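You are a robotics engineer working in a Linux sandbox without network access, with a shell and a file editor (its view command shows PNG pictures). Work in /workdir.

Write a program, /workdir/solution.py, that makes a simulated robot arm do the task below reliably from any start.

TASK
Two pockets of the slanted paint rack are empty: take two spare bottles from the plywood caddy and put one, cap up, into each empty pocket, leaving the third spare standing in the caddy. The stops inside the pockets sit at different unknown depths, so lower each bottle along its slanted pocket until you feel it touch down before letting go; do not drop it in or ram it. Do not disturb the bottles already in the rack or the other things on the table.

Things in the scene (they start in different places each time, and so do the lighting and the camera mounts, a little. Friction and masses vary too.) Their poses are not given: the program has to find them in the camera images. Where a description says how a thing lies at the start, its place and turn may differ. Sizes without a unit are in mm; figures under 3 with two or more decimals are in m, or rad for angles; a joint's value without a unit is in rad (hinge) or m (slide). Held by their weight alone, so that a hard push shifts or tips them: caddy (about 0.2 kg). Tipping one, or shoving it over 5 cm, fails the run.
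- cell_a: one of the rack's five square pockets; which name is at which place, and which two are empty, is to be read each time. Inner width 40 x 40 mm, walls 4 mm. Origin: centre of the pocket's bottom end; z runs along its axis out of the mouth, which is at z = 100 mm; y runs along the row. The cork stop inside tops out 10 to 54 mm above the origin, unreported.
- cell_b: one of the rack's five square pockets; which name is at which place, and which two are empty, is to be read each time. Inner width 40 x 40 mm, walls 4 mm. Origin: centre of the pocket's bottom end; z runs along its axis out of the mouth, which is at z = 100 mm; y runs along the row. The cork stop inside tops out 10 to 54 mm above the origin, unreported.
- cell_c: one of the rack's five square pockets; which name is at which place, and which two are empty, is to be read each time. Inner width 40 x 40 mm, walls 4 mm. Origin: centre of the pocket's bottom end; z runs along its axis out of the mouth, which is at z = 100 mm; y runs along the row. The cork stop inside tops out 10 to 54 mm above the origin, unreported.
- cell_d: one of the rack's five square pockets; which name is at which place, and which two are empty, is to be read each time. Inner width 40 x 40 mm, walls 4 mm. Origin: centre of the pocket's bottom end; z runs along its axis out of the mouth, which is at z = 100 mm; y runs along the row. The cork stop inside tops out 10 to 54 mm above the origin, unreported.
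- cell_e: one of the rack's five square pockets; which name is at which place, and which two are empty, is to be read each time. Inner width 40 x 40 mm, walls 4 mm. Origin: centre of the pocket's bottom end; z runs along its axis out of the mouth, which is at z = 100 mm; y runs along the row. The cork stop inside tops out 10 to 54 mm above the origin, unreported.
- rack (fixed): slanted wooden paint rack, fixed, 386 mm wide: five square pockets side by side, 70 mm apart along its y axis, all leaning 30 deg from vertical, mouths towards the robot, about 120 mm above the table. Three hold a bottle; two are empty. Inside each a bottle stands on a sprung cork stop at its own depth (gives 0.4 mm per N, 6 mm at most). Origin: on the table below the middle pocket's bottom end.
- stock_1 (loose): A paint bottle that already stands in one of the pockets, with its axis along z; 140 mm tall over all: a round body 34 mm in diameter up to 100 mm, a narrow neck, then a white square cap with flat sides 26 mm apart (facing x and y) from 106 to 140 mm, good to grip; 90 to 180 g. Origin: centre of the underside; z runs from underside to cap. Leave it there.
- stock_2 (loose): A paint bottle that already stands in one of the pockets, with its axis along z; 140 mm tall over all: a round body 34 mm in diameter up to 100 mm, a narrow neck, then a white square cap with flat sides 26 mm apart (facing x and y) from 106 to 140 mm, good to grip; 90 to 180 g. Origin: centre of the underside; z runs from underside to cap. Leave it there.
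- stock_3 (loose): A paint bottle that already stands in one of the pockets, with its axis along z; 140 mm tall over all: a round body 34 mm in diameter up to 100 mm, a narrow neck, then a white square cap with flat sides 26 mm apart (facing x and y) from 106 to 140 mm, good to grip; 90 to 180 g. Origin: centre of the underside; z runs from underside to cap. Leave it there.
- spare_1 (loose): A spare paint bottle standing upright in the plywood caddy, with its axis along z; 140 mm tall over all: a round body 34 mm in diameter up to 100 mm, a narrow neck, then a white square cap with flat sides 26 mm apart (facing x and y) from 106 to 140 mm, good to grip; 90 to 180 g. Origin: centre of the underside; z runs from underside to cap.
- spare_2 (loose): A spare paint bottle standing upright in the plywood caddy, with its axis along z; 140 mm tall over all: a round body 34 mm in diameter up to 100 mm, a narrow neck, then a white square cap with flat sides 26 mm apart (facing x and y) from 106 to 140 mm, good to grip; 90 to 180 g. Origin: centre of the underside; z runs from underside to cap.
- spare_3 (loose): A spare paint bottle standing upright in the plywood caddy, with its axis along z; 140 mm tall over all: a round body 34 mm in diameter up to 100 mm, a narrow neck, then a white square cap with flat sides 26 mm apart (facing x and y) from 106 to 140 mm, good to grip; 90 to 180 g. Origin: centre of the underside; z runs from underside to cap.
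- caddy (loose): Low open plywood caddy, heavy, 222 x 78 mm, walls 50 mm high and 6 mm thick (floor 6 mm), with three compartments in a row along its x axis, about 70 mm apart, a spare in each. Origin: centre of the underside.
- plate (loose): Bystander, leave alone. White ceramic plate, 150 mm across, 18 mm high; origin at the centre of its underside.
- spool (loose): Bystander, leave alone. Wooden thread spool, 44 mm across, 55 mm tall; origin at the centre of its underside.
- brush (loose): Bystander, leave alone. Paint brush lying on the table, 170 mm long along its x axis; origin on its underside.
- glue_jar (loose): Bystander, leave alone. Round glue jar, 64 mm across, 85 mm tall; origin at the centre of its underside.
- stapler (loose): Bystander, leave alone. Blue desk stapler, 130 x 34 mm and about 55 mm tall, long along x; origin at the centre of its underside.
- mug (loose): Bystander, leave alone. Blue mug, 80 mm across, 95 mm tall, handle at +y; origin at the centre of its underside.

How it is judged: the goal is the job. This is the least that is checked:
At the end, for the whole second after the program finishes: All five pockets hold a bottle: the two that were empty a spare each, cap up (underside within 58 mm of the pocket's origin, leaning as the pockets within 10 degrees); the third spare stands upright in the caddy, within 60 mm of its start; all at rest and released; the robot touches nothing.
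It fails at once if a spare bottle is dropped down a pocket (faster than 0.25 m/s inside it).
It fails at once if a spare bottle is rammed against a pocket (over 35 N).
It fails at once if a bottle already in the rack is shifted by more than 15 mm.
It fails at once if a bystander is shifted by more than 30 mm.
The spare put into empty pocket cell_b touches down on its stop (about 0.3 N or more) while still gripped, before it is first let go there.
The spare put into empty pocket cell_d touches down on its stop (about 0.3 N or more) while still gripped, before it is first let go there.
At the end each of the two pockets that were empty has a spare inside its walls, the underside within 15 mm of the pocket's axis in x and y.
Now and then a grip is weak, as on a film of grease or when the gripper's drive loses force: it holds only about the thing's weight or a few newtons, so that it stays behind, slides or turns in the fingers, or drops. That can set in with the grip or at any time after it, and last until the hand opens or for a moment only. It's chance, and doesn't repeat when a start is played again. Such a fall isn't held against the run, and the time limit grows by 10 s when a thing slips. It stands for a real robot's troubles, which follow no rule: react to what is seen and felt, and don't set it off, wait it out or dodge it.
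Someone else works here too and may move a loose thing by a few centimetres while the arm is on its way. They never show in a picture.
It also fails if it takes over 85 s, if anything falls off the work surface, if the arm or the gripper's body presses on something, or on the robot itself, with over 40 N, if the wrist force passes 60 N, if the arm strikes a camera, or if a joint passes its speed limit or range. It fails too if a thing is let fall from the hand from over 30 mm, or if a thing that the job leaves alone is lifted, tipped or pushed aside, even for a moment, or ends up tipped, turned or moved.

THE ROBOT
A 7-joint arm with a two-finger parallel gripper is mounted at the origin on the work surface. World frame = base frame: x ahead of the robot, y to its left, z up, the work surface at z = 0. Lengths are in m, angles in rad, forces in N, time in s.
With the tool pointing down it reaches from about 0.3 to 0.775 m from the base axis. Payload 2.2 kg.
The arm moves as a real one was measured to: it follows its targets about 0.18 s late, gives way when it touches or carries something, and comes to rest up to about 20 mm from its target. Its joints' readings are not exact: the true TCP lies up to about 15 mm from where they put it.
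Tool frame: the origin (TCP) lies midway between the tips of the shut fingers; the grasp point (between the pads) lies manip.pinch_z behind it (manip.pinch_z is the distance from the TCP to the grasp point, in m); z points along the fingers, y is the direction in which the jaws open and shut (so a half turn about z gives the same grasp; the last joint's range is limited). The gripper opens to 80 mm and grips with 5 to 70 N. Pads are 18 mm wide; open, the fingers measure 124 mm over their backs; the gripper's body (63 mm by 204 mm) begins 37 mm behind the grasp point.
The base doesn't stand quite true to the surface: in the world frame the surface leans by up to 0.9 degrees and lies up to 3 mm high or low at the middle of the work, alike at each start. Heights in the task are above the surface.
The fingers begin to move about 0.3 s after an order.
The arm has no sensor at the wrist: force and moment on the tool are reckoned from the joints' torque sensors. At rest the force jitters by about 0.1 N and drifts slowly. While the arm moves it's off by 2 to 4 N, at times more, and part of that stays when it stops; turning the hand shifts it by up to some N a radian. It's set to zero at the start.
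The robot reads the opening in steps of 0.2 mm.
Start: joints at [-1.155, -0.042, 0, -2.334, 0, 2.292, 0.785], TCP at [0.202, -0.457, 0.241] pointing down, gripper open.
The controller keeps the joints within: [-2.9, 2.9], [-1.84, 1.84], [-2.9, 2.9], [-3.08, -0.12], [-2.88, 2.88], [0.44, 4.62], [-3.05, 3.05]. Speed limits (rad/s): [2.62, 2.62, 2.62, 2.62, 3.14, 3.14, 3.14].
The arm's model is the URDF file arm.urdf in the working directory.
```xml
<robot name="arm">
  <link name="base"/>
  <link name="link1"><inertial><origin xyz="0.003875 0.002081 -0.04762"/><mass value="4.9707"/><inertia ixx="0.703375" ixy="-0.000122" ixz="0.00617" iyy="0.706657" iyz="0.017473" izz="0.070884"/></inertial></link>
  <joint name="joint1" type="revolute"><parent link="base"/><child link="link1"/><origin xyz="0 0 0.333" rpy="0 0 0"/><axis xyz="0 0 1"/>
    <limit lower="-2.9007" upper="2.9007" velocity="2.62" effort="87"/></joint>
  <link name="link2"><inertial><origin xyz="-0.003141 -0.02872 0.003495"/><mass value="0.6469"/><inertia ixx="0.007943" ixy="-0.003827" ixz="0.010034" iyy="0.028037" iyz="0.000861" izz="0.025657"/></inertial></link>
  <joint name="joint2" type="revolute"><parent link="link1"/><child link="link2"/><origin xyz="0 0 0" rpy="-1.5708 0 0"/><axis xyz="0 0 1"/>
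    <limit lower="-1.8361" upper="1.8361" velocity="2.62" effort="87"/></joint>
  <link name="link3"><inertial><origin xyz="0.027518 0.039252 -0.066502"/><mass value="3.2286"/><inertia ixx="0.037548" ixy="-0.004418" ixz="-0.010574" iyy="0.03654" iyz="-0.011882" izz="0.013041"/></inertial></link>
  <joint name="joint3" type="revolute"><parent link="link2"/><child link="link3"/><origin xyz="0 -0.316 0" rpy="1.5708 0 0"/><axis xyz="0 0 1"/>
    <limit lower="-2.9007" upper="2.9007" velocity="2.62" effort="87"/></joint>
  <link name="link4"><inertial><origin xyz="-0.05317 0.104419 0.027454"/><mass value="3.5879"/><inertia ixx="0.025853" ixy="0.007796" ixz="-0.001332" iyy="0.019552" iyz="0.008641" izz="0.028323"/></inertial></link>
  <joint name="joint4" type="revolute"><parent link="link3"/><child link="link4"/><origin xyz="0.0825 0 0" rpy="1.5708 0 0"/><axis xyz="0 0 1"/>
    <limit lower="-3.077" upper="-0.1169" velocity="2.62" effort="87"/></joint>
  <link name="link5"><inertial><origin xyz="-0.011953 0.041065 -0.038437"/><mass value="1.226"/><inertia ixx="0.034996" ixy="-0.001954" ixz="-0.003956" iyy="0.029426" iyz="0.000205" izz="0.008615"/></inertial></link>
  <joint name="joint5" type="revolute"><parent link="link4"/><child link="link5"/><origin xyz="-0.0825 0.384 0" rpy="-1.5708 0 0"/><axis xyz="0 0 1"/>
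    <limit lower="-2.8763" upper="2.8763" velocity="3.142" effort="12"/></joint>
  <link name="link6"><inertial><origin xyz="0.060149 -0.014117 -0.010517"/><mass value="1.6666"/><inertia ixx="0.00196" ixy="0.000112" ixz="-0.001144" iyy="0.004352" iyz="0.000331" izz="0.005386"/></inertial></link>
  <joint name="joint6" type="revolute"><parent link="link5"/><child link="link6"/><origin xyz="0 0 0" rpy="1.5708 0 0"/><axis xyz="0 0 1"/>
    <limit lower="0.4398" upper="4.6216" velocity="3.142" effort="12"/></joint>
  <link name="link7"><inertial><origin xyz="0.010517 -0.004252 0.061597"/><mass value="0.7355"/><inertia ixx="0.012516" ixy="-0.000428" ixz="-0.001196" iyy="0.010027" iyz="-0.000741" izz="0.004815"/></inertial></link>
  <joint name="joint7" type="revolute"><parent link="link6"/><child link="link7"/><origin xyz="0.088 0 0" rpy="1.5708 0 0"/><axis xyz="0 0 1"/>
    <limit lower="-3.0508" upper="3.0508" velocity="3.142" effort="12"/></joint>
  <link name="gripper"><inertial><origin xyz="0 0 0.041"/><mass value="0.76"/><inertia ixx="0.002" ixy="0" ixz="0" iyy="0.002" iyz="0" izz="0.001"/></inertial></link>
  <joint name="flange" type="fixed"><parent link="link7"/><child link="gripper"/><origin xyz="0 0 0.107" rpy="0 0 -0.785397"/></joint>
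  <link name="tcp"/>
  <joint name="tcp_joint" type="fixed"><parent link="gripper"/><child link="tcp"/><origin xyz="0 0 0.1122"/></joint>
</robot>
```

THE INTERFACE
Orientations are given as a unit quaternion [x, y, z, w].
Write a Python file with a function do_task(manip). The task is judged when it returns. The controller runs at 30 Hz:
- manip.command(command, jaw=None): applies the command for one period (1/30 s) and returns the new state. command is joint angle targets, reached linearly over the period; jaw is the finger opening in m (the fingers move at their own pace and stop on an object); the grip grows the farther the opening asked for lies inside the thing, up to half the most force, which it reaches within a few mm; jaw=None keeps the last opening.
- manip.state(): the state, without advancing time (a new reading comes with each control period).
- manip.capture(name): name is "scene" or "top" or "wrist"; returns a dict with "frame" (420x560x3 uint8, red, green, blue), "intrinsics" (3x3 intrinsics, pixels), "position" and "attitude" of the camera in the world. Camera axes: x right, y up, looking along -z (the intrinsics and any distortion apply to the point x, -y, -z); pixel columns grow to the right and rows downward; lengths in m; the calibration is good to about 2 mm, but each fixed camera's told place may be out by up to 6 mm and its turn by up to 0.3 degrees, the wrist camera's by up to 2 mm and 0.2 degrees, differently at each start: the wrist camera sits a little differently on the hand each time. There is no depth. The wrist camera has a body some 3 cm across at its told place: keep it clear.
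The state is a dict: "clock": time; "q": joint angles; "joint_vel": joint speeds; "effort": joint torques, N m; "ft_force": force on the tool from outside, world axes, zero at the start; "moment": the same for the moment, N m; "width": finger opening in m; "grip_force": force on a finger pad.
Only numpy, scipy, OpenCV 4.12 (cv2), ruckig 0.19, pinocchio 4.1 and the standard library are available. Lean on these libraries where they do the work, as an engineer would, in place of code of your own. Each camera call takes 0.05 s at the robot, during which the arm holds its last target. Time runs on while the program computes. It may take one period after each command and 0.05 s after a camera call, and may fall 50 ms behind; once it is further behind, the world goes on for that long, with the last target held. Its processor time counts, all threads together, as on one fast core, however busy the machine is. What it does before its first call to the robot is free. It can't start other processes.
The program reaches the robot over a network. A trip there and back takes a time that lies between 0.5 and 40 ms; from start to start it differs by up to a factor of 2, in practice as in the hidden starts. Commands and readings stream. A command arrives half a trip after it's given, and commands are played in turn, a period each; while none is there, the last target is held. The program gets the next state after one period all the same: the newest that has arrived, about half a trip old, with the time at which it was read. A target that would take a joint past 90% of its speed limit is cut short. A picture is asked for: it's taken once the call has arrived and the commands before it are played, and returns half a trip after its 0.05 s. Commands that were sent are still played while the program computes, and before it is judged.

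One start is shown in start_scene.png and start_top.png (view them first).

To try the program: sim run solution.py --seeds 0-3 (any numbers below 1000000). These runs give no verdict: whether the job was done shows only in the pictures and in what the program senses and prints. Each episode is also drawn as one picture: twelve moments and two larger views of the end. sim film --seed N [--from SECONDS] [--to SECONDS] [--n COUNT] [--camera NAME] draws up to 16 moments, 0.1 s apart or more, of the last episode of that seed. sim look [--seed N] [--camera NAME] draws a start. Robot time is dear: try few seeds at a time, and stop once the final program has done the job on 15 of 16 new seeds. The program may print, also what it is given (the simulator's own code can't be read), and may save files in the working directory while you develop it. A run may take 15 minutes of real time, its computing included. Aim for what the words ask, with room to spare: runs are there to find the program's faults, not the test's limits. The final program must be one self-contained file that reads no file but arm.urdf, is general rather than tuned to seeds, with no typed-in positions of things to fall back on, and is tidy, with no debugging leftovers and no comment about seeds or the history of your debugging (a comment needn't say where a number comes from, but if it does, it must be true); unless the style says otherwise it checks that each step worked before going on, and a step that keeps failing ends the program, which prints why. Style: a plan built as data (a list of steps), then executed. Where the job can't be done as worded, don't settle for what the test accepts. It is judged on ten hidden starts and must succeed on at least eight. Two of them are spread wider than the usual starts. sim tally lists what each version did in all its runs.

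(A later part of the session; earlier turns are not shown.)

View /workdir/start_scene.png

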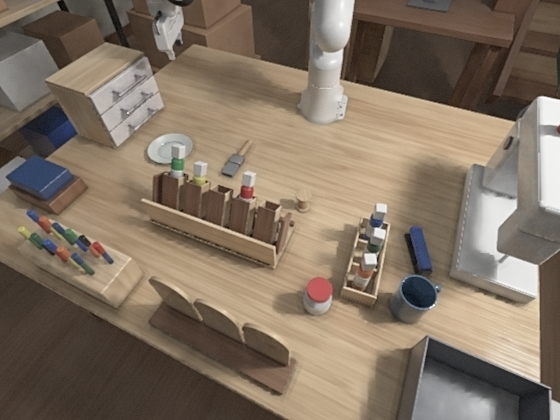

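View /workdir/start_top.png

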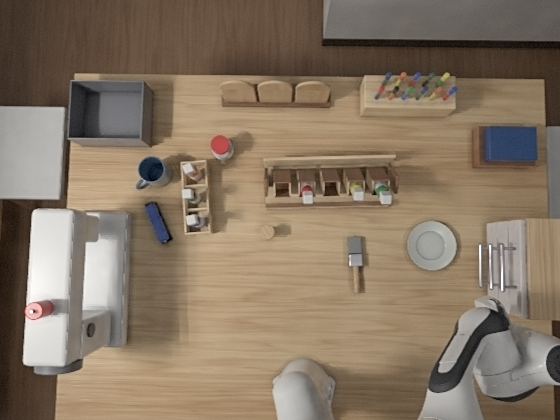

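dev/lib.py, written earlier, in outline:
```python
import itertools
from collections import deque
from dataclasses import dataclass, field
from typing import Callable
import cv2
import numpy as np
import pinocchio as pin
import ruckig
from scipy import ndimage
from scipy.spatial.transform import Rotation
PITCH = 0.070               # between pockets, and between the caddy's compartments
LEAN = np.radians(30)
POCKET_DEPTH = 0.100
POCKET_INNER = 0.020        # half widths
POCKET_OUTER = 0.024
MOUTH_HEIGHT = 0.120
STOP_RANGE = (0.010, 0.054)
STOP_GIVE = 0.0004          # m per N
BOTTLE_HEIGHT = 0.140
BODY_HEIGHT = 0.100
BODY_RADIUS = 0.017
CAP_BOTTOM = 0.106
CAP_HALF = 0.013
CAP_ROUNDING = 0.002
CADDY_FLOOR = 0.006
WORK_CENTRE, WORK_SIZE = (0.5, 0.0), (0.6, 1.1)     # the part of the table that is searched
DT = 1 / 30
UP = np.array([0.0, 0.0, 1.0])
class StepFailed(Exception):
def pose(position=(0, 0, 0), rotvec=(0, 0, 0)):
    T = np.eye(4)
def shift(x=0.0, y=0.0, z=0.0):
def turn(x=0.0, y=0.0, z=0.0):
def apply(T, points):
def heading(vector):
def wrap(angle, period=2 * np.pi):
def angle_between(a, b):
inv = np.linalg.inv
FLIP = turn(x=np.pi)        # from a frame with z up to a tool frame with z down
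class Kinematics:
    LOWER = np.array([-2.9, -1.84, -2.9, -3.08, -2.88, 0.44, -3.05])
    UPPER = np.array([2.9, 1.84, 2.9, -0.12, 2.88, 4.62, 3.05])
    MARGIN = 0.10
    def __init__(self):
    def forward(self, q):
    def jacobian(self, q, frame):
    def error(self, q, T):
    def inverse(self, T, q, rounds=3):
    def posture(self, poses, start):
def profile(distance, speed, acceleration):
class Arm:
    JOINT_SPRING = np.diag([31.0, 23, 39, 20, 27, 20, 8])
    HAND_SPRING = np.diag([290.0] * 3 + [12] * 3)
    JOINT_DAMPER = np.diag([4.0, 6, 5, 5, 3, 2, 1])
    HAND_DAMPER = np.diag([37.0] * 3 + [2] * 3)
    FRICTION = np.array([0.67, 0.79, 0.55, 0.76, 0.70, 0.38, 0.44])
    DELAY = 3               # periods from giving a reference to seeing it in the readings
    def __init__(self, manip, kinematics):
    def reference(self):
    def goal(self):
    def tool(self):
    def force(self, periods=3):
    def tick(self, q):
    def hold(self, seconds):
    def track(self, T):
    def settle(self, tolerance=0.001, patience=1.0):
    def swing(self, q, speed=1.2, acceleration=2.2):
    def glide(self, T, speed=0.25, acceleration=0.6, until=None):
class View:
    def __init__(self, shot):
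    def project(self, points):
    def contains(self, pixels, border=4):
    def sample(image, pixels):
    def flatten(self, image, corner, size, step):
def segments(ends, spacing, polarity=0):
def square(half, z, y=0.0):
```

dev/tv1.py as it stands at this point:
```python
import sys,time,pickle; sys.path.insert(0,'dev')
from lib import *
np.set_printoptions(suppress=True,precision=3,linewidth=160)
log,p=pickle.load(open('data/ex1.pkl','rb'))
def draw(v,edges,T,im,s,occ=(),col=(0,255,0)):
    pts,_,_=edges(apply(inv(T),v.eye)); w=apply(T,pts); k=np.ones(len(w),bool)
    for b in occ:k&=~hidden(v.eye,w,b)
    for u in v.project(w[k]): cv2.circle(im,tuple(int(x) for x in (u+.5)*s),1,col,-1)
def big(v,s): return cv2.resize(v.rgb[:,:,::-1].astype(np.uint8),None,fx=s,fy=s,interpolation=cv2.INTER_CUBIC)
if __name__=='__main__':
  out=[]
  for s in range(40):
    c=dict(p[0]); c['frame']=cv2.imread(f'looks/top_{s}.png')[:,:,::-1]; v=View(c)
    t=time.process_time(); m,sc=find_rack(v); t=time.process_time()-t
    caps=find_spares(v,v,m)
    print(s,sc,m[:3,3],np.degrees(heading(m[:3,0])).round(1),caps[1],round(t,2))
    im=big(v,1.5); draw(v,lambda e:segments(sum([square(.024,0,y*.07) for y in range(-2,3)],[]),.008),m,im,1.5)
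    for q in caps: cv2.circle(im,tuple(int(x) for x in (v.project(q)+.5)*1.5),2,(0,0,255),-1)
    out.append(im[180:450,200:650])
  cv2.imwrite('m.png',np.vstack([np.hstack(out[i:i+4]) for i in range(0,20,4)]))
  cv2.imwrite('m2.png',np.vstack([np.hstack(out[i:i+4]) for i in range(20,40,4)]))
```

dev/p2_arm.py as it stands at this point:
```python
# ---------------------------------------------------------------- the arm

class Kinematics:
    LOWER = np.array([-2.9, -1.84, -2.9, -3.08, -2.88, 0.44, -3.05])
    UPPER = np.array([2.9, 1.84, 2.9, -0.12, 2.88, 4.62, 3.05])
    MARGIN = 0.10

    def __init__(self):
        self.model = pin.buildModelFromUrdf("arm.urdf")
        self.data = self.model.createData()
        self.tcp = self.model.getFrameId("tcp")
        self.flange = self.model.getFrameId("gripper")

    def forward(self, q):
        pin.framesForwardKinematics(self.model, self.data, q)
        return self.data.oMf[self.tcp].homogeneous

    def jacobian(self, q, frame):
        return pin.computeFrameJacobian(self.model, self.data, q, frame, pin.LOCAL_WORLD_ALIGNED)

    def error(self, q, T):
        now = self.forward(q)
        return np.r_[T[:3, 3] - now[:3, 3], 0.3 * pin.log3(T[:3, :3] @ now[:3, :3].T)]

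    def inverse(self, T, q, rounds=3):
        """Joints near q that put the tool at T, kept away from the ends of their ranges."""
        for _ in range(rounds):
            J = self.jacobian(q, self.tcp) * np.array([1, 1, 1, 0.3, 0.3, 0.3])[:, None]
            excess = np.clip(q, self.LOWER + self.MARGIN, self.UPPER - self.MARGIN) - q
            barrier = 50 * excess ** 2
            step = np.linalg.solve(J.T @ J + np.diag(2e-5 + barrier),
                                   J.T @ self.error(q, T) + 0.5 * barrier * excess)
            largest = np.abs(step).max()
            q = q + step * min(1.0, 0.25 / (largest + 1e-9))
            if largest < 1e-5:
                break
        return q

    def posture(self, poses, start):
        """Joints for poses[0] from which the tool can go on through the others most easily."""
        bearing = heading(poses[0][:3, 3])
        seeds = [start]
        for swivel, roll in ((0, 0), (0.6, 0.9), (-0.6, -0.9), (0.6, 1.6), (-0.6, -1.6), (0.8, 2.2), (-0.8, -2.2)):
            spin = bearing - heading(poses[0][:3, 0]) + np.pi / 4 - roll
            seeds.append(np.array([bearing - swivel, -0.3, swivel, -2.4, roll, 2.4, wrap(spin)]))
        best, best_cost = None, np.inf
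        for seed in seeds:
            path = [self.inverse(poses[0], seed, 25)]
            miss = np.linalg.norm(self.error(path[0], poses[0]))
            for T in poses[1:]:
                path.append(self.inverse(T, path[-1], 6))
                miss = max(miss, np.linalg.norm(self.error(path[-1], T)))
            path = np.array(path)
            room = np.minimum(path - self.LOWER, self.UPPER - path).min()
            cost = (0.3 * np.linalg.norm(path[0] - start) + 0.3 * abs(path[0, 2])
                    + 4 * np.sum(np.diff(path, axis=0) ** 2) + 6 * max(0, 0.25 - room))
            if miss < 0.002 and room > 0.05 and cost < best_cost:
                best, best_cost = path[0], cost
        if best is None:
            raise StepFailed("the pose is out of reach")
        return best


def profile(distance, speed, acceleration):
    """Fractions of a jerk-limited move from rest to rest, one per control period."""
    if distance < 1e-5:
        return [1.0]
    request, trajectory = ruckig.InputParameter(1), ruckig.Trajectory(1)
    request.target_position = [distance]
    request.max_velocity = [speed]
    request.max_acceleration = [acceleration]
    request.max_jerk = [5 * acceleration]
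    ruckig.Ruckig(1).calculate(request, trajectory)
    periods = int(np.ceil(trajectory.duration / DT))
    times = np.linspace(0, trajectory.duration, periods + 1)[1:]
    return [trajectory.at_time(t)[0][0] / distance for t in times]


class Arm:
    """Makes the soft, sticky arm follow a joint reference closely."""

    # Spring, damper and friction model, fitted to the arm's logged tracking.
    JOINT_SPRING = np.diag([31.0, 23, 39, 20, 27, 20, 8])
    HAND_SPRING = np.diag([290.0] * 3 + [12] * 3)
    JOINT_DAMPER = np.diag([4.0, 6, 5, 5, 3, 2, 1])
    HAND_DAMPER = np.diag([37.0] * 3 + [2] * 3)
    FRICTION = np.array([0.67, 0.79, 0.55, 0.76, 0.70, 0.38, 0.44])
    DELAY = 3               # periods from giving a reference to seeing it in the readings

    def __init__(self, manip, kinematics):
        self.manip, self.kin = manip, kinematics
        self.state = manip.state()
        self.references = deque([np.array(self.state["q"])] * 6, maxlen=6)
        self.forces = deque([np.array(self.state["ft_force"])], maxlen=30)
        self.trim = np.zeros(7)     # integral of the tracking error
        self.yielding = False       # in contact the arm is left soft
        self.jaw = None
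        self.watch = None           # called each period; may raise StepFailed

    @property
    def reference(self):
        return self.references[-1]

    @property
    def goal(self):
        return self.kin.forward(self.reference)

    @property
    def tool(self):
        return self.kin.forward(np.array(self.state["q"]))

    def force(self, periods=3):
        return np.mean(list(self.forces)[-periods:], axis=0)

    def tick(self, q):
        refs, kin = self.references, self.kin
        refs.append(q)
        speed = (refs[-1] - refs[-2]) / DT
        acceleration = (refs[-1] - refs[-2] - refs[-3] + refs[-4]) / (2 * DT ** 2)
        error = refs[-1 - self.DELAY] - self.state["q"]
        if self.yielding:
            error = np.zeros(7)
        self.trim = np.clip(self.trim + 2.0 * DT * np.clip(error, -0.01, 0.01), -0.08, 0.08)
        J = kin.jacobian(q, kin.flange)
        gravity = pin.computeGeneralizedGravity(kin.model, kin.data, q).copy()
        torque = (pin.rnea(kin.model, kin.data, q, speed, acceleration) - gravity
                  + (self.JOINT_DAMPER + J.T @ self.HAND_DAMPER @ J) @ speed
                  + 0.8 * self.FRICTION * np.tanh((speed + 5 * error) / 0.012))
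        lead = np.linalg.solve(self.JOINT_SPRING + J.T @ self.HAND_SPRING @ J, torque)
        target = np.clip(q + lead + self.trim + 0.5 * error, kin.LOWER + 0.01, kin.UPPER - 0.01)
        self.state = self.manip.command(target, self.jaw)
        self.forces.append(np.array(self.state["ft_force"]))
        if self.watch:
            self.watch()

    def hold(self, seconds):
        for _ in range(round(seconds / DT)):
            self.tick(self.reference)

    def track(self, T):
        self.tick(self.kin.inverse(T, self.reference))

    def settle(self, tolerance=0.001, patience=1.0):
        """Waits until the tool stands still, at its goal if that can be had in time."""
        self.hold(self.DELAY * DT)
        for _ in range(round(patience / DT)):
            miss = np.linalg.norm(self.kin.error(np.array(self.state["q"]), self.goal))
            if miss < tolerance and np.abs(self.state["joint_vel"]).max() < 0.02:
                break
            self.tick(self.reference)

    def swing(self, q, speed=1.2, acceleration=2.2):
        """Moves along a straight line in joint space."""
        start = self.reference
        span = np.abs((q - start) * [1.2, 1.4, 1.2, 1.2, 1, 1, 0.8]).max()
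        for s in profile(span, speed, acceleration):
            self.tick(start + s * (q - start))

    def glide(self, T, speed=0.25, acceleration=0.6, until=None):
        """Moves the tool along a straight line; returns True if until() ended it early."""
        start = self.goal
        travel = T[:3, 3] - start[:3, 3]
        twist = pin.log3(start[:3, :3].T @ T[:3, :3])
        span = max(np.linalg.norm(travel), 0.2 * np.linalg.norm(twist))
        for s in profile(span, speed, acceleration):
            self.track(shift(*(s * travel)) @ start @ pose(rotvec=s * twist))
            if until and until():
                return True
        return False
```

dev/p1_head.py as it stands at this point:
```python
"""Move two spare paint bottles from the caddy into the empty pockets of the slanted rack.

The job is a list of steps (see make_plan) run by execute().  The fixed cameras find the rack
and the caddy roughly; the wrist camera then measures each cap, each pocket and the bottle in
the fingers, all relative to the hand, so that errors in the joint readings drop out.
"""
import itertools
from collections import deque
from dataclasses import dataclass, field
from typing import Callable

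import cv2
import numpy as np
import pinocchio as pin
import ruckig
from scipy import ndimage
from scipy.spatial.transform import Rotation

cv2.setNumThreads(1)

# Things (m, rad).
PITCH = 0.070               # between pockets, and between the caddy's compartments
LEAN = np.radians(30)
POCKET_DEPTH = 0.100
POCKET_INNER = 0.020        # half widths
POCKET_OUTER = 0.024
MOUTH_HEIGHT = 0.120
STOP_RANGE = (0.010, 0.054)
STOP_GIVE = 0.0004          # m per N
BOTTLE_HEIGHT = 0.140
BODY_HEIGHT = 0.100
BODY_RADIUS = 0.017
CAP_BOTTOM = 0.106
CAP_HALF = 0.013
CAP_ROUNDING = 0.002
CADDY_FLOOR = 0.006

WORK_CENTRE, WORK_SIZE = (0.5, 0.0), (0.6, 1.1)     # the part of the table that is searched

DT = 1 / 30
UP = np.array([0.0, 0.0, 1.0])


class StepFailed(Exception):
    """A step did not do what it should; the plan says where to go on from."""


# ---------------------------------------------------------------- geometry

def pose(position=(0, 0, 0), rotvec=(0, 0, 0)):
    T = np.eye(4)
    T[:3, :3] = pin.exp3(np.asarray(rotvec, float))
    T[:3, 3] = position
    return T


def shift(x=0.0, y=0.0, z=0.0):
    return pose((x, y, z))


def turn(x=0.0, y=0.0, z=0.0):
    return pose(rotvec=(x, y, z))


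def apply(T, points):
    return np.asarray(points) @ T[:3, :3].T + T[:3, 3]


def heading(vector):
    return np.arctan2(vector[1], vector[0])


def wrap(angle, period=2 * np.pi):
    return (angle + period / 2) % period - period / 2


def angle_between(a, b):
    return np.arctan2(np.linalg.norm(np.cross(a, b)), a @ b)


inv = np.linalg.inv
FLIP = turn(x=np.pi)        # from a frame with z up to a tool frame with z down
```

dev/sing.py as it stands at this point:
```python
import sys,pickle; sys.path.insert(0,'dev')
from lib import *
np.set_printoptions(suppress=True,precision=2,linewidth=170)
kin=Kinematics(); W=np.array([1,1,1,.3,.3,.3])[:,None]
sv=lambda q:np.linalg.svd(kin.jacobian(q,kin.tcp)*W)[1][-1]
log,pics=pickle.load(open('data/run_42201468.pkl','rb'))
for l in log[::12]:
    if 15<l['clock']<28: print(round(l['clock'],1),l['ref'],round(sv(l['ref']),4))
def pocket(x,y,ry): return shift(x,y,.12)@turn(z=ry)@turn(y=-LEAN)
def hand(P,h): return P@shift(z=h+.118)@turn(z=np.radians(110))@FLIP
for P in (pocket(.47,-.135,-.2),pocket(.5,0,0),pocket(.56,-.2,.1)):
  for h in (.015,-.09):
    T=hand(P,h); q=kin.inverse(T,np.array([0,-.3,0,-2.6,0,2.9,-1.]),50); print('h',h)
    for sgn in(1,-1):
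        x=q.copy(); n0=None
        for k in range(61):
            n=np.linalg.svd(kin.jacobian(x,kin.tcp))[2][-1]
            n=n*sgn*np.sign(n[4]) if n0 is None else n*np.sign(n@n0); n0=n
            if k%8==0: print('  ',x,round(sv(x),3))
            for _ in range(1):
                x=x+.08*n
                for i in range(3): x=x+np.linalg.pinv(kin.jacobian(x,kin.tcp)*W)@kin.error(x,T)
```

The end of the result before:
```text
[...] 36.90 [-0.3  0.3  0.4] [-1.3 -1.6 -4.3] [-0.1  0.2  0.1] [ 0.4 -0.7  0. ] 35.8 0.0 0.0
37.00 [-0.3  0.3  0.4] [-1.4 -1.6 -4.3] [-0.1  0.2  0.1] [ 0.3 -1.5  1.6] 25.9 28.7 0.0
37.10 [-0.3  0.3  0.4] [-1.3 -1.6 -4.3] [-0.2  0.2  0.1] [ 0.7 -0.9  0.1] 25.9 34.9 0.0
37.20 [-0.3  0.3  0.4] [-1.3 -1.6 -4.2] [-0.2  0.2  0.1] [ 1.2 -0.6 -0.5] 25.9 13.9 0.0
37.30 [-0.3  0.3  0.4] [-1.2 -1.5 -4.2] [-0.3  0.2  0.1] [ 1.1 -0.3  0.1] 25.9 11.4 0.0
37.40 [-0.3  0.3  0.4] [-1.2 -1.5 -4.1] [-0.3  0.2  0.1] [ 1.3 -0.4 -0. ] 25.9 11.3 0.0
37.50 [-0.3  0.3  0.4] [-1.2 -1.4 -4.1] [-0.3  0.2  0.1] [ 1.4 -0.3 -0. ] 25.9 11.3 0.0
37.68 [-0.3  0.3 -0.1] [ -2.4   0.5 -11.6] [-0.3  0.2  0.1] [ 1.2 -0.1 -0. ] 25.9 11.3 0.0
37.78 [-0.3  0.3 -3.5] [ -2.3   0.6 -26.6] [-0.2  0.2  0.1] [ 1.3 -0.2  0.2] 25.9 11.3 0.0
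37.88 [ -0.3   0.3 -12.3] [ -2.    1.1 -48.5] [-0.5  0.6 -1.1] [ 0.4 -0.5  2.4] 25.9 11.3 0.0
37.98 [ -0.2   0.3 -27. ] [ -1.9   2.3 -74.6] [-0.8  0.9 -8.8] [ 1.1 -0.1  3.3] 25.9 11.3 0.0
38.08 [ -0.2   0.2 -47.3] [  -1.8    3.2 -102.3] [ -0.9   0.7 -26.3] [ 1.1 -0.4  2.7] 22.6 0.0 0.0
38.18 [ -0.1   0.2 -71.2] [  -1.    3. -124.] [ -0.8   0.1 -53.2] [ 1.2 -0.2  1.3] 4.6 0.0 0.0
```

```bash
cd /workdir; python3 - <<'E'
s=open('dev/p2_arm.py').read()
a=s.index('    def error('); b=s.index('def profile(')
s=s[:a]+'''    def error(self, q, T):
        """Offset and turn from the tool at q to T, along the tool's axes."""
        offset = inv(self.forward(q)) @ T
        return np.r_[offset[:3, 3], pin.log3(offset[:3, :3])]

    def weighted_jacobian(self, q):
        return self.WEIGHTS[:, None] * pin.computeFrameJacobian(self.model, self.data, q, self.tcp, pin.LOCAL)

    def inverse(self, T, q, rounds=3):
        """Joints near q that put the tool at T, kept away from the ends of their ranges."""
        for _ in range(rounds):
            J = self.weighted_jacobian(q)
            excess = np.clip(q, self.LOWER + self.MARGIN, self.UPPER - self.MARGIN) - q
            barrier = 50 * excess ** 2
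            step = np.linalg.solve(J.T @ J + np.diag(4e-5 + barrier),
                                   J.T @ (self.WEIGHTS * self.error(q, T)) + 0.5 * barrier * excess)
            largest = np.abs(step).max()
            q = q + step * min(1.0, 0.25 / (largest + 1e-9))
            if largest < 1e-5:
                break
        return q

    def line(self, q, T, spacing=0.006):
        """Joints along the tool's straight way from q to T, and the way's length."""
        start = self.forward(q)
        travel = T[:3, 3] - start[:3, 3]
        twist = pin.log3(start[:3, :3].T @ T[:3, :3])
        length = max(np.linalg.norm(travel), 0.2 * np.linalg.norm(twist), 1e-4)
        path = [q]
        for s in np.linspace(0, 1, int(length / spacing) + 2)[1:]:
            path.append(self.inverse(shift(*(s * travel)) @ start @ pose(rotvec=s * twist), path[-1]))
        return np.array(path), length

    def posture(self, poses, start):
        """Joints for poses[0] from which the tool goes on through the others most easily, and a cost."""
        bearing = heading(poses[0][:3, 3])
        seeds = [start]
        for swivel, roll in ((0, 0), (0.6, 0.9), (-0.6, -0.9), (0.6, 1.6), (-0.6, -1.6), (0.8, 2.2), (-0.8, -2.2)):
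            spin = bearing - heading(poses[0][:3, 0]) + np.pi / 4 - roll
            seeds.append(np.array([bearing - swivel, -0.3, swivel, -2.4, roll, 2.4, wrap(spin)]))
        options = []
        for seed in seeds:
            path = self.inverse(poses[0], seed, 30)[None]
            misses = [self.error(path[-1], poses[0])]
            for T in poses[1:]:
                path = np.vstack([path, self.line(path[-1], T, 0.015)[0][1:]])
                misses.append(self.error(path[-1], T))
            room = np.minimum(path - self.LOWER, self.UPPER - path).min()
            if room > 0.04 and np.all(np.abs(misses) < [0.001] * 3 + [0.005, 0.005, 0.12]):
                freedom = min(np.linalg.svd(self.weighted_jacobian(q)[:5], compute_uv=False)[-1] for q in path)
                cost = (0.3 * np.linalg.norm(path[0] - start) + 0.3 * np.abs(path[:, 2]).max() + 0.03 / freedom
                        + 6 * np.sum(np.diff(path, axis=0) ** 2) + 3 * max(0, 0.2 - room))
                options.append((path[0], cost))
        if not options:
            raise StepFailed("the pose is out of reach")
        return min(options, key=lambda option: option[1])


'''+s[b:]
s=s.replace("    MARGIN = 0.10\n","    MARGIN = 0.10\n    WEIGHTS = np.array([1, 1, 1, 0.3, 0.3, 0.03])    # near a singular posture the spin about the tool gives way\n")
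a=s.index('    def track('); b=s.index('    def settle(')
s=s[:a]+s[b:]
s=s.replace("miss = np.linalg.norm(self.kin.error(np.array(self.state[\"q\"]), self.goal))","miss = np.linalg.norm(self.kin.WEIGHTS * self.kin.error(np.array(self.state[\"q\"]), self.goal))")
a=s.index('        start = self.goal\n')
s=s[:a]+'''        path, length = self.kin.line(self.reference, T)
        # Stretches where the joints would have to turn fast count as longer.
        stretch = np.maximum(length / (len(path) - 1), np.abs(np.diff(path, axis=0)).max(axis=1) * speed / 1.0)
        marks = np.r_[0, np.cumsum(stretch)]
        spline = CubicSpline(marks / marks[-1], path)
        for s in profile(marks[-1], speed, acceleration):
            self.tick(spline(s))
            if until and until():
                return True
        return False


'''
s=s.replace("speed / 1.0)","speed / self.LINE_JOINT_SPEED)").replace("    DELAY = 3 ","    LINE_JOINT_SPEED = 1.0\n    DELAY = 3 ")
open('dev/p2_arm.py','w').write(s)
s=open('dev/p1_head.py').read()
s=s.replace("from scipy.spatial","from scipy.interpolate import CubicSpline\nfrom scipy.spatial")
open('dev/p1_head.py','w').write(s)
E
cat dev/p1_head.py dev/p2_arm.py dev/p3_vis.py > dev/lib.py
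cat > dev/reach2.py <<'E'
import sys,time; sys.path.insert(0,'dev')
from lib import *
np.set_printoptions(suppress=True,precision=2,linewidth=190)
kin=Kinematics()
def pocket(x,y,ry): return shift(x,y,.12)@turn(z=ry)@turn(y=-LEAN)
def hand(P,h): return P@shift(z=h+.118)@turn(z=np.radians(110))@FLIP
qc=kin.inverse(shift(.45,.33,.35)@FLIP,np.array([.6,0,0,-2,0,2,1.4]),30)
rng=np.random.default_rng(1)
C=[(.47,-.135,-.2)]+sorted((rng.uniform(.40,.68),rng.uniform(-.35,.2),rng.uniform(-.3,.3)) for _ in range(40))+[(.42,0,0),(.44,0,0),(.46,0,0),(.48,0,0)]
for x,y,ry in C:
    P=pocket(x,y,ry); ps=[shift(z=.1)@hand(P,.015),hand(P,.015),hand(P,-.095)]
    t=time.process_time()
    try: q,c=kin.posture(ps,qc)
    except StepFailed: print(np.array([x,y,ry]),'fail'); continue
    t=time.process_time()-t; p1,_=kin.line(q,ps[1]); p2,l=kin.line(p1[-1],ps[2])
    print(np.array([x,y,ry]),q,p2[-1],'rad/m %.0f'%(np.abs(np.diff(p2,axis=0)).max()/.006),'spin %.1f'%np.degrees(kin.error(p2[-1],ps[2])[5]),'sv %.3f'%min(np.linalg.svd(kin.weighted_jacobian(q)[:5])[1][-1] for q in p2),'t %.2f'%t,'minz %.3f'%min(apply(kin.forward(qc+s*(q-qc)),[0,0,.118])[2] for s in np.linspace(0,1,20)))
E
export OMP_NUM_THREADS=1; python3 dev/reach2.py
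cat > dev/tv3.py <<'E'
import sys; sys.path.insert(0,'dev')
from tv1 import *
kin=Kinematics(); G=FLIP@shift(z=-.118)
log,pics=pickle.load(open('data/run_42201468.pkl','rb')); w=[c for c in pics if c['name']=='wrist']
out=[]
for i in (5,6,8,15):
    v=View(w[i]); tool=kin.forward(w[i]['state']['q'])
    M=fit_edges(v,cap_edges,tool@G,[.003,.002,.003,1e-4,1e-4,.01],(),(4,3,2,1.2,.8)); print((inv(tool@G)@M.pose)[:3,3]*1e3,M.support)
    im=big(v,4); draw(v,cap_edges,M.pose,im,4)
    for z in (0,.02,.04,.06,.08,.1):
        a=np.radians(np.arange(-110,90,12)); 
        for u in v.project(apply(M.pose,np.c_[.017*np.cos(-a),.017*np.sin(-a),0*a+z])): cv2.circle(im,tuple(int(x) for x in (u+.5)*4),1,(0,255,255),-1)
    out.append(im[640:,1080:1560])
cv2.imwrite('m.png',np.hstack(out))
E
python3 dev/tv3.py
```

View /workdir/m.png

```text
[ 0.47 -0.14 -0.2 ] [ 0.46 -0.87 -0.8  -2.76 -0.93  2.46 -0.59] [ 0.43  0.24 -0.95 -2.65 -1.08  3.51 -0.25] rad/m 14 spin 0.0 sv 0.004 t 0.02 minz 0.232
[ 0.4  -0.21 -0.05] [-1.14 -0.82  0.49 -2.79  0.93  2.27 -2.35] [-1.07  0.    0.7  -2.66  1.66  2.99 -2.97] rad/m 6 spin -6.2 sv 0.057 t 0.02 minz 0.232
[0.41 0.02 0.25] fail
[0.41 0.06 0.02] [ 1.48 -0.76 -0.73 -2.6   2.08  4.16 -2.95] [ 1.7  -0.05 -1.33 -2.97  0.62  3.52 -1.44] rad/m 30 spin 0.0 sv 0.019 t 0.02 minz 0.232
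[ 0.41 -0.06 -0.02] [ 1.13 -0.89 -0.77 -2.59  2.12  4.12  2.95] [ 0.3  -0.01 -0.3  -2.61  2.44  3.16  2.73] rad/m 8 spin -0.0 sv 0.017 t 0.02 minz 0.232
[0.42 0.   0.21] [ 0.61 -1.2  -0.75 -2.93 -0.87  2.29 -0.81] [ 1.14 -1.43 -1.69 -2.84 -2.    2.15 -0.37] rad/m 5 spin 0.0 sv 0.118 t 0.02 minz 0.232
[ 0.42 -0.21  0.16] [-1.18 -0.66  0.47 -2.68  0.91  2.21 -2.57] [-1.02  0.04  0.6  -2.62  1.41  2.88 -2.97] rad/m 7 spin -5.5 sv 0.076 t 0.02 minz 0.232
[ 0.43 -0.   -0.07] [ 0.64 -1.08 -0.65 -2.91 -0.95  2.29 -0.39] [ 1.3  -0.64 -1.58 -2.75 -1.94  2.65  0.33] rad/m 6 spin 0.0 sv 0.085 t 0.02 minz 0.232
[0.44 0.1  0.11] [ 0.63 -0.84 -0.41 -2.88 -0.69  2.52 -0.5 ] [ 0.15  0.08 -0.09 -2.52 -2.28  3.18  1.11] rad/m 20 spin 0.0 sv 0.022 t 0.02 minz 0.232
[ 0.45 -0.14 -0.11] [-0.28 -0.72 -0.1  -2.87  0.14  2.65 -1.5 ] [ 1.56 -0.21 -1.87 -2.83  0.28  3.42 -1.68] rad/m 24 spin 0.0 sv 0.025 t 0.02 minz 0.232
[ 0.45 -0.31  0.21] [-1.38 -0.31  0.54 -2.4   0.81  2.24 -2.67] [-1.27  0.25  0.65 -2.41  0.93  2.84 -2.88] rad/m 3 spin -0.0 sv 0.088 t 0.02 minz 0.232
[ 0.46 -0.21  0.15] [-1.15 -0.57  0.52 -2.62  0.91  2.29 -2.5 ] [-1.06  0.13  0.69 -2.54  1.33  2.96 -2.96] rad/m 5 spin -0.5 sv 0.065 t 0.02 minz 0.232
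[0.46 0.   0.18] [ 0.55 -0.91 -0.68 -2.85 -0.72  2.51 -0.87] [ 1.96 -0.13 -2.05 -2.86 -0.11  3.43 -1.32] rad/m 57 spin 0.0 sv 0.008 t 0.02 minz 0.232
[ 0.47  0.07 -0.17] [ 0.55 -0.69 -0.31 -2.79 -0.72  2.49 -0.2 ] [ 0.23  0.07 -0.21 -2.57 -1.75  3.06  0.79] rad/m 8 spin 0.0 sv 0.047 t 0.02 minz 0.232
[ 0.48 -0.35  0.09] [-0.55 -0.18 -0.23 -2.34  0.56  2.44 -2.39] [-0.49  0.3  -0.15 -2.26  1.16  2.73 -2.9 ] rad/m 3 spin -0.0 sv 0.105 t 0.02 minz 0.228
[ 0.48 -0.26  0.28] [-1.28 -0.33  0.54 -2.42  0.82  2.25 -2.66] [-1.18  0.24  0.65 -2.42  0.96  2.85 -2.88] rad/m 3 spin -0.0 sv 0.086 t 0.02 minz 0.232
[ 0.48 -0.08  0.29] [-0.86 -0.67  0.52 -2.69  0.92  2.32 -2.38] [-0.79  0.1   0.71 -2.57  1.51  3.02 -2.96] rad/m 5 spin -2.2 sv 0.054 t 0.02 minz 0.232
[ 0.49  0.08 -0.12] [ 0.56 -0.6  -0.33 -2.73 -0.69  2.56 -0.27] [ 0.26  0.13 -0.23 -2.5  -1.7   3.09  0.71] rad/m 8 spin 0.0 sv 0.042 t 0.02 minz 0.232
[ 0.5  -0.05 -0.18] [ 0.44 -0.69 -0.57 -2.76 -0.77  2.57 -0.49] [-0.05  0.18 -0.23 -2.39 -2.16  3.24  0.97] rad/m 24 spin 0.0 sv 0.014 t 0.02 minz 0.232
[ 0.52  0.02 -0.03] [ 0.81 -0.72 -0.79 -2.68 -0.94  2.49 -0.4 ] [ 0.71  0.26 -0.86 -2.58 -0.99  3.41 -0.15] rad/m 7 spin -0.0 sv 0.013 t 0.02 minz 0.232
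[ 0.53 -0.28 -0.06] [-0.37 -0.24 -0.19 -2.45  0.43  2.64 -1.97] [-0.28  0.31 -0.14 -2.27  1.28  2.92 -2.7 ] rad/m 5 spin -0.0 sv 0.073 t 0.02 minz 0.228
[ 0.54 -0.07  0.15] [-1.58 -1.19  1.1  -2.52  1.47  1.81 -2.39] [-1.79 -1.21  1.67 -2.45  1.96  2.04 -2.55] rad/m 3 spin -0.0 sv 0.156 t 0.02 minz 0.232
[ 0.54  0.17 -0.21] [ 0.57 -0.29 -0.14 -2.48 -0.62  2.53 -0.04] [ 0.46  0.25 -0.2  -2.35 -1.2   2.94  0.51] rad/m 3 spin 0.0 sv 0.070 t 0.02 minz 0.230
[ 0.54 -0.29  0.07] [-0.39 -0.15 -0.2  -2.33  0.53  2.54 -2.19] [-0.36  0.35 -0.1  -2.2   1.16  2.83 -2.73] rad/m 3 spin -0.0 sv 0.091 t 0.02 minz 0.227
[ 0.57 -0.21  0.2 ] [-0.25 -0.19 -0.21 -2.38  0.51  2.55 -2.18] [-0.2   0.32 -0.13 -2.24  1.2   2.83 -2.77] rad/m 4 spin -0.0 sv 0.089 t 0.02 minz 0.228
[ 0.59 -0.25 -0.06] [-0.32 -0.11 -0.14 -2.32  0.4   2.67 -1.85] [-0.35  0.41  0.02 -2.15  1.02  2.99 -2.4 ] rad/m 3 spin -0.0 sv 0.067 t 0.02 minz 0.225
[ 0.6  -0.28 -0.07] [-0.36 -0.06 -0.13 -2.27  0.43  2.65 -1.89] [-0.41  0.43  0.02 -2.11  0.97  2.97 -2.38] rad/m 3 spin -0.0 sv 0.073 t 0.02 minz 0.225
[ 0.6   0.11 -0.13] [ 0.51 -0.21 -0.27 -2.42 -0.52  2.66 -0.37] [ 0.45  0.35 -0.36 -2.29 -0.89  3.12  0.03] rad/m 3 spin 0.0 sv 0.048 t 0.02 minz 0.228
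[ 0.6   0.01 -0.04] [ 0.   -0.25  0.02 -2.5  -0.08  2.78 -1.01] [ 0.09  0.33 -0.16 -2.38 -0.51  3.25 -0.62] rad/m 5 spin -0.0 sv 0.028 t 0.02 minz 0.224
[ 0.62 -0.01  0.25] [ 0.07 -0.19 -0.13 -2.43  0.32  2.71 -1.71] [ 0.07  0.36 -0.   -2.23  1.15  3.05 -2.43] rad/m 5 spin -0.0 sv 0.055 t 0.02 minz 0.225
[ 0.62 -0.24  0.18] [-0.32  0.   -0.16 -2.16  0.55  2.51 -2.19] [-0.34  0.45 -0.03 -2.04  0.99  2.81 -2.58] rad/m 3 spin -0.0 sv 0.099 t 0.02 minz 0.226
[0.63 0.14 0.1 ] [ 0.54 -0.13 -0.31 -2.36 -0.26  2.75 -0.8 ] [ 0.39  0.41 -0.19 -2.26 -0.14  3.18 -0.85] rad/m 3 spin -0.0 sv 0.046 t 0.02 minz 0.224
[ 0.63 -0.12  0.03] [-0.13 -0.12 -0.1  -2.35  0.29  2.72 -1.63] [-0.2   0.41  0.09 -2.18  0.89  3.09 -2.17] rad/m 4 spin -0.0 sv 0.054 t 0.02 minz 0.224
[ 0.63 -0.32  0.2 ] [-0.46  0.14 -0.14 -1.97  0.59  2.41 -2.3 ] [-0.47  0.55 -0.02 -1.88  0.87  2.71 -2.56] rad/m 2 spin -0.0 sv 0.118 t 0.02 minz 0.226
[ 0.64  0.13 -0.02] [ 0.49 -0.09 -0.25 -2.31 -0.35  2.71 -0.6 ] [ 0.42  0.43 -0.26 -2.2  -0.45  3.13 -0.46] rad/m 3 spin -0.0 sv 0.056 t 0.02 minz 0.224
[ 0.64 -0.    0.19] [ 0.06 -0.13 -0.09 -2.36  0.25  2.74 -1.55] [-0.02  0.41  0.11 -2.2   0.82  3.12 -2.07] rad/m 4 spin -0.0 sv 0.051 t 0.02 minz 0.223
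[ 0.65 -0.12  0.05] [-0.12 -0.07 -0.09 -2.29  0.3   2.71 -1.65] [-0.2   0.44  0.09 -2.14  0.79  3.07 -2.09] rad/m 3 spin -0.0 sv 0.061 t 0.02 minz 0.223
[ 0.67 -0.18 -0.05] [-0.22  0.01 -0.07 -2.2   0.29  2.7  -1.61] [-0.29  0.5   0.08 -2.06  0.61  3.05 -1.91] rad/m 3 spin 0.0 sv 0.070 t 0.02 minz 0.223
[0.67 0.05 0.02] [ 0.07 -0.05  0.01 -2.29 -0.07  2.76 -1.02] [ 0.09  0.46 -0.04 -2.17 -0.18  3.15 -0.92] rad/m 3 spin -0.0 sv 0.054 t 0.02 minz 0.221
[ 0.67 -0.27 -0.01] [-0.36  0.12 -0.09 -2.04  0.43  2.6  -1.89] [-0.4   0.57  0.05 -1.9   0.7   2.91 -2.14] rad/m 3 spin 0.0 sv 0.095 t 0.02 minz 0.225
[ 0.68 -0.22 -0.15] [-0.29  0.07 -0.04 -2.13  0.22  2.71 -1.5 ] [-0.34  0.55  0.07 -1.99  0.41  3.04 -1.68] rad/m 3 spin 0.0 sv 0.077 t 0.02 minz 0.223
[0.42 0.   0.  ] fail
[0.44 0.   0.  ] [ 0.65 -1.05 -0.69 -2.88 -0.95  2.33 -0.48] [ 1.52 -0.25 -1.77 -2.63 -2.07  3.04  0.6 ] rad/m 33 spin 0.0 sv 0.018 t 0.02 minz 0.232
[0.46 0.   0.  ] [ 1.22 -0.61 -0.81 -2.44  2.23  3.97  2.95] [ 0.64  0.12 -0.46 -2.47  2.39  3.2   2.94] rad/m 41 spin 0.0 sv 0.006 t 0.02 minz 0.232
[0.48 0.   0.  ] [ 0.01 -0.68 -0.01 -2.86 -0.01  2.7  -1.13] [-0.01  0.1   0.01 -2.81  0.01  3.43 -1.14] rad/m 5 spin 0.0 sv 0.018 t 0.02 minz 0.232
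[-1.286 -1.045 -0.193] 0.8192105522681319
[-1.379 -1.164 -0.364] 0.8137154880130222
[-1.679 -1.325 -0.522] 0.8377999528124432
[-1.875 -1.334 -0.69 ] 0.8451134197053936
```

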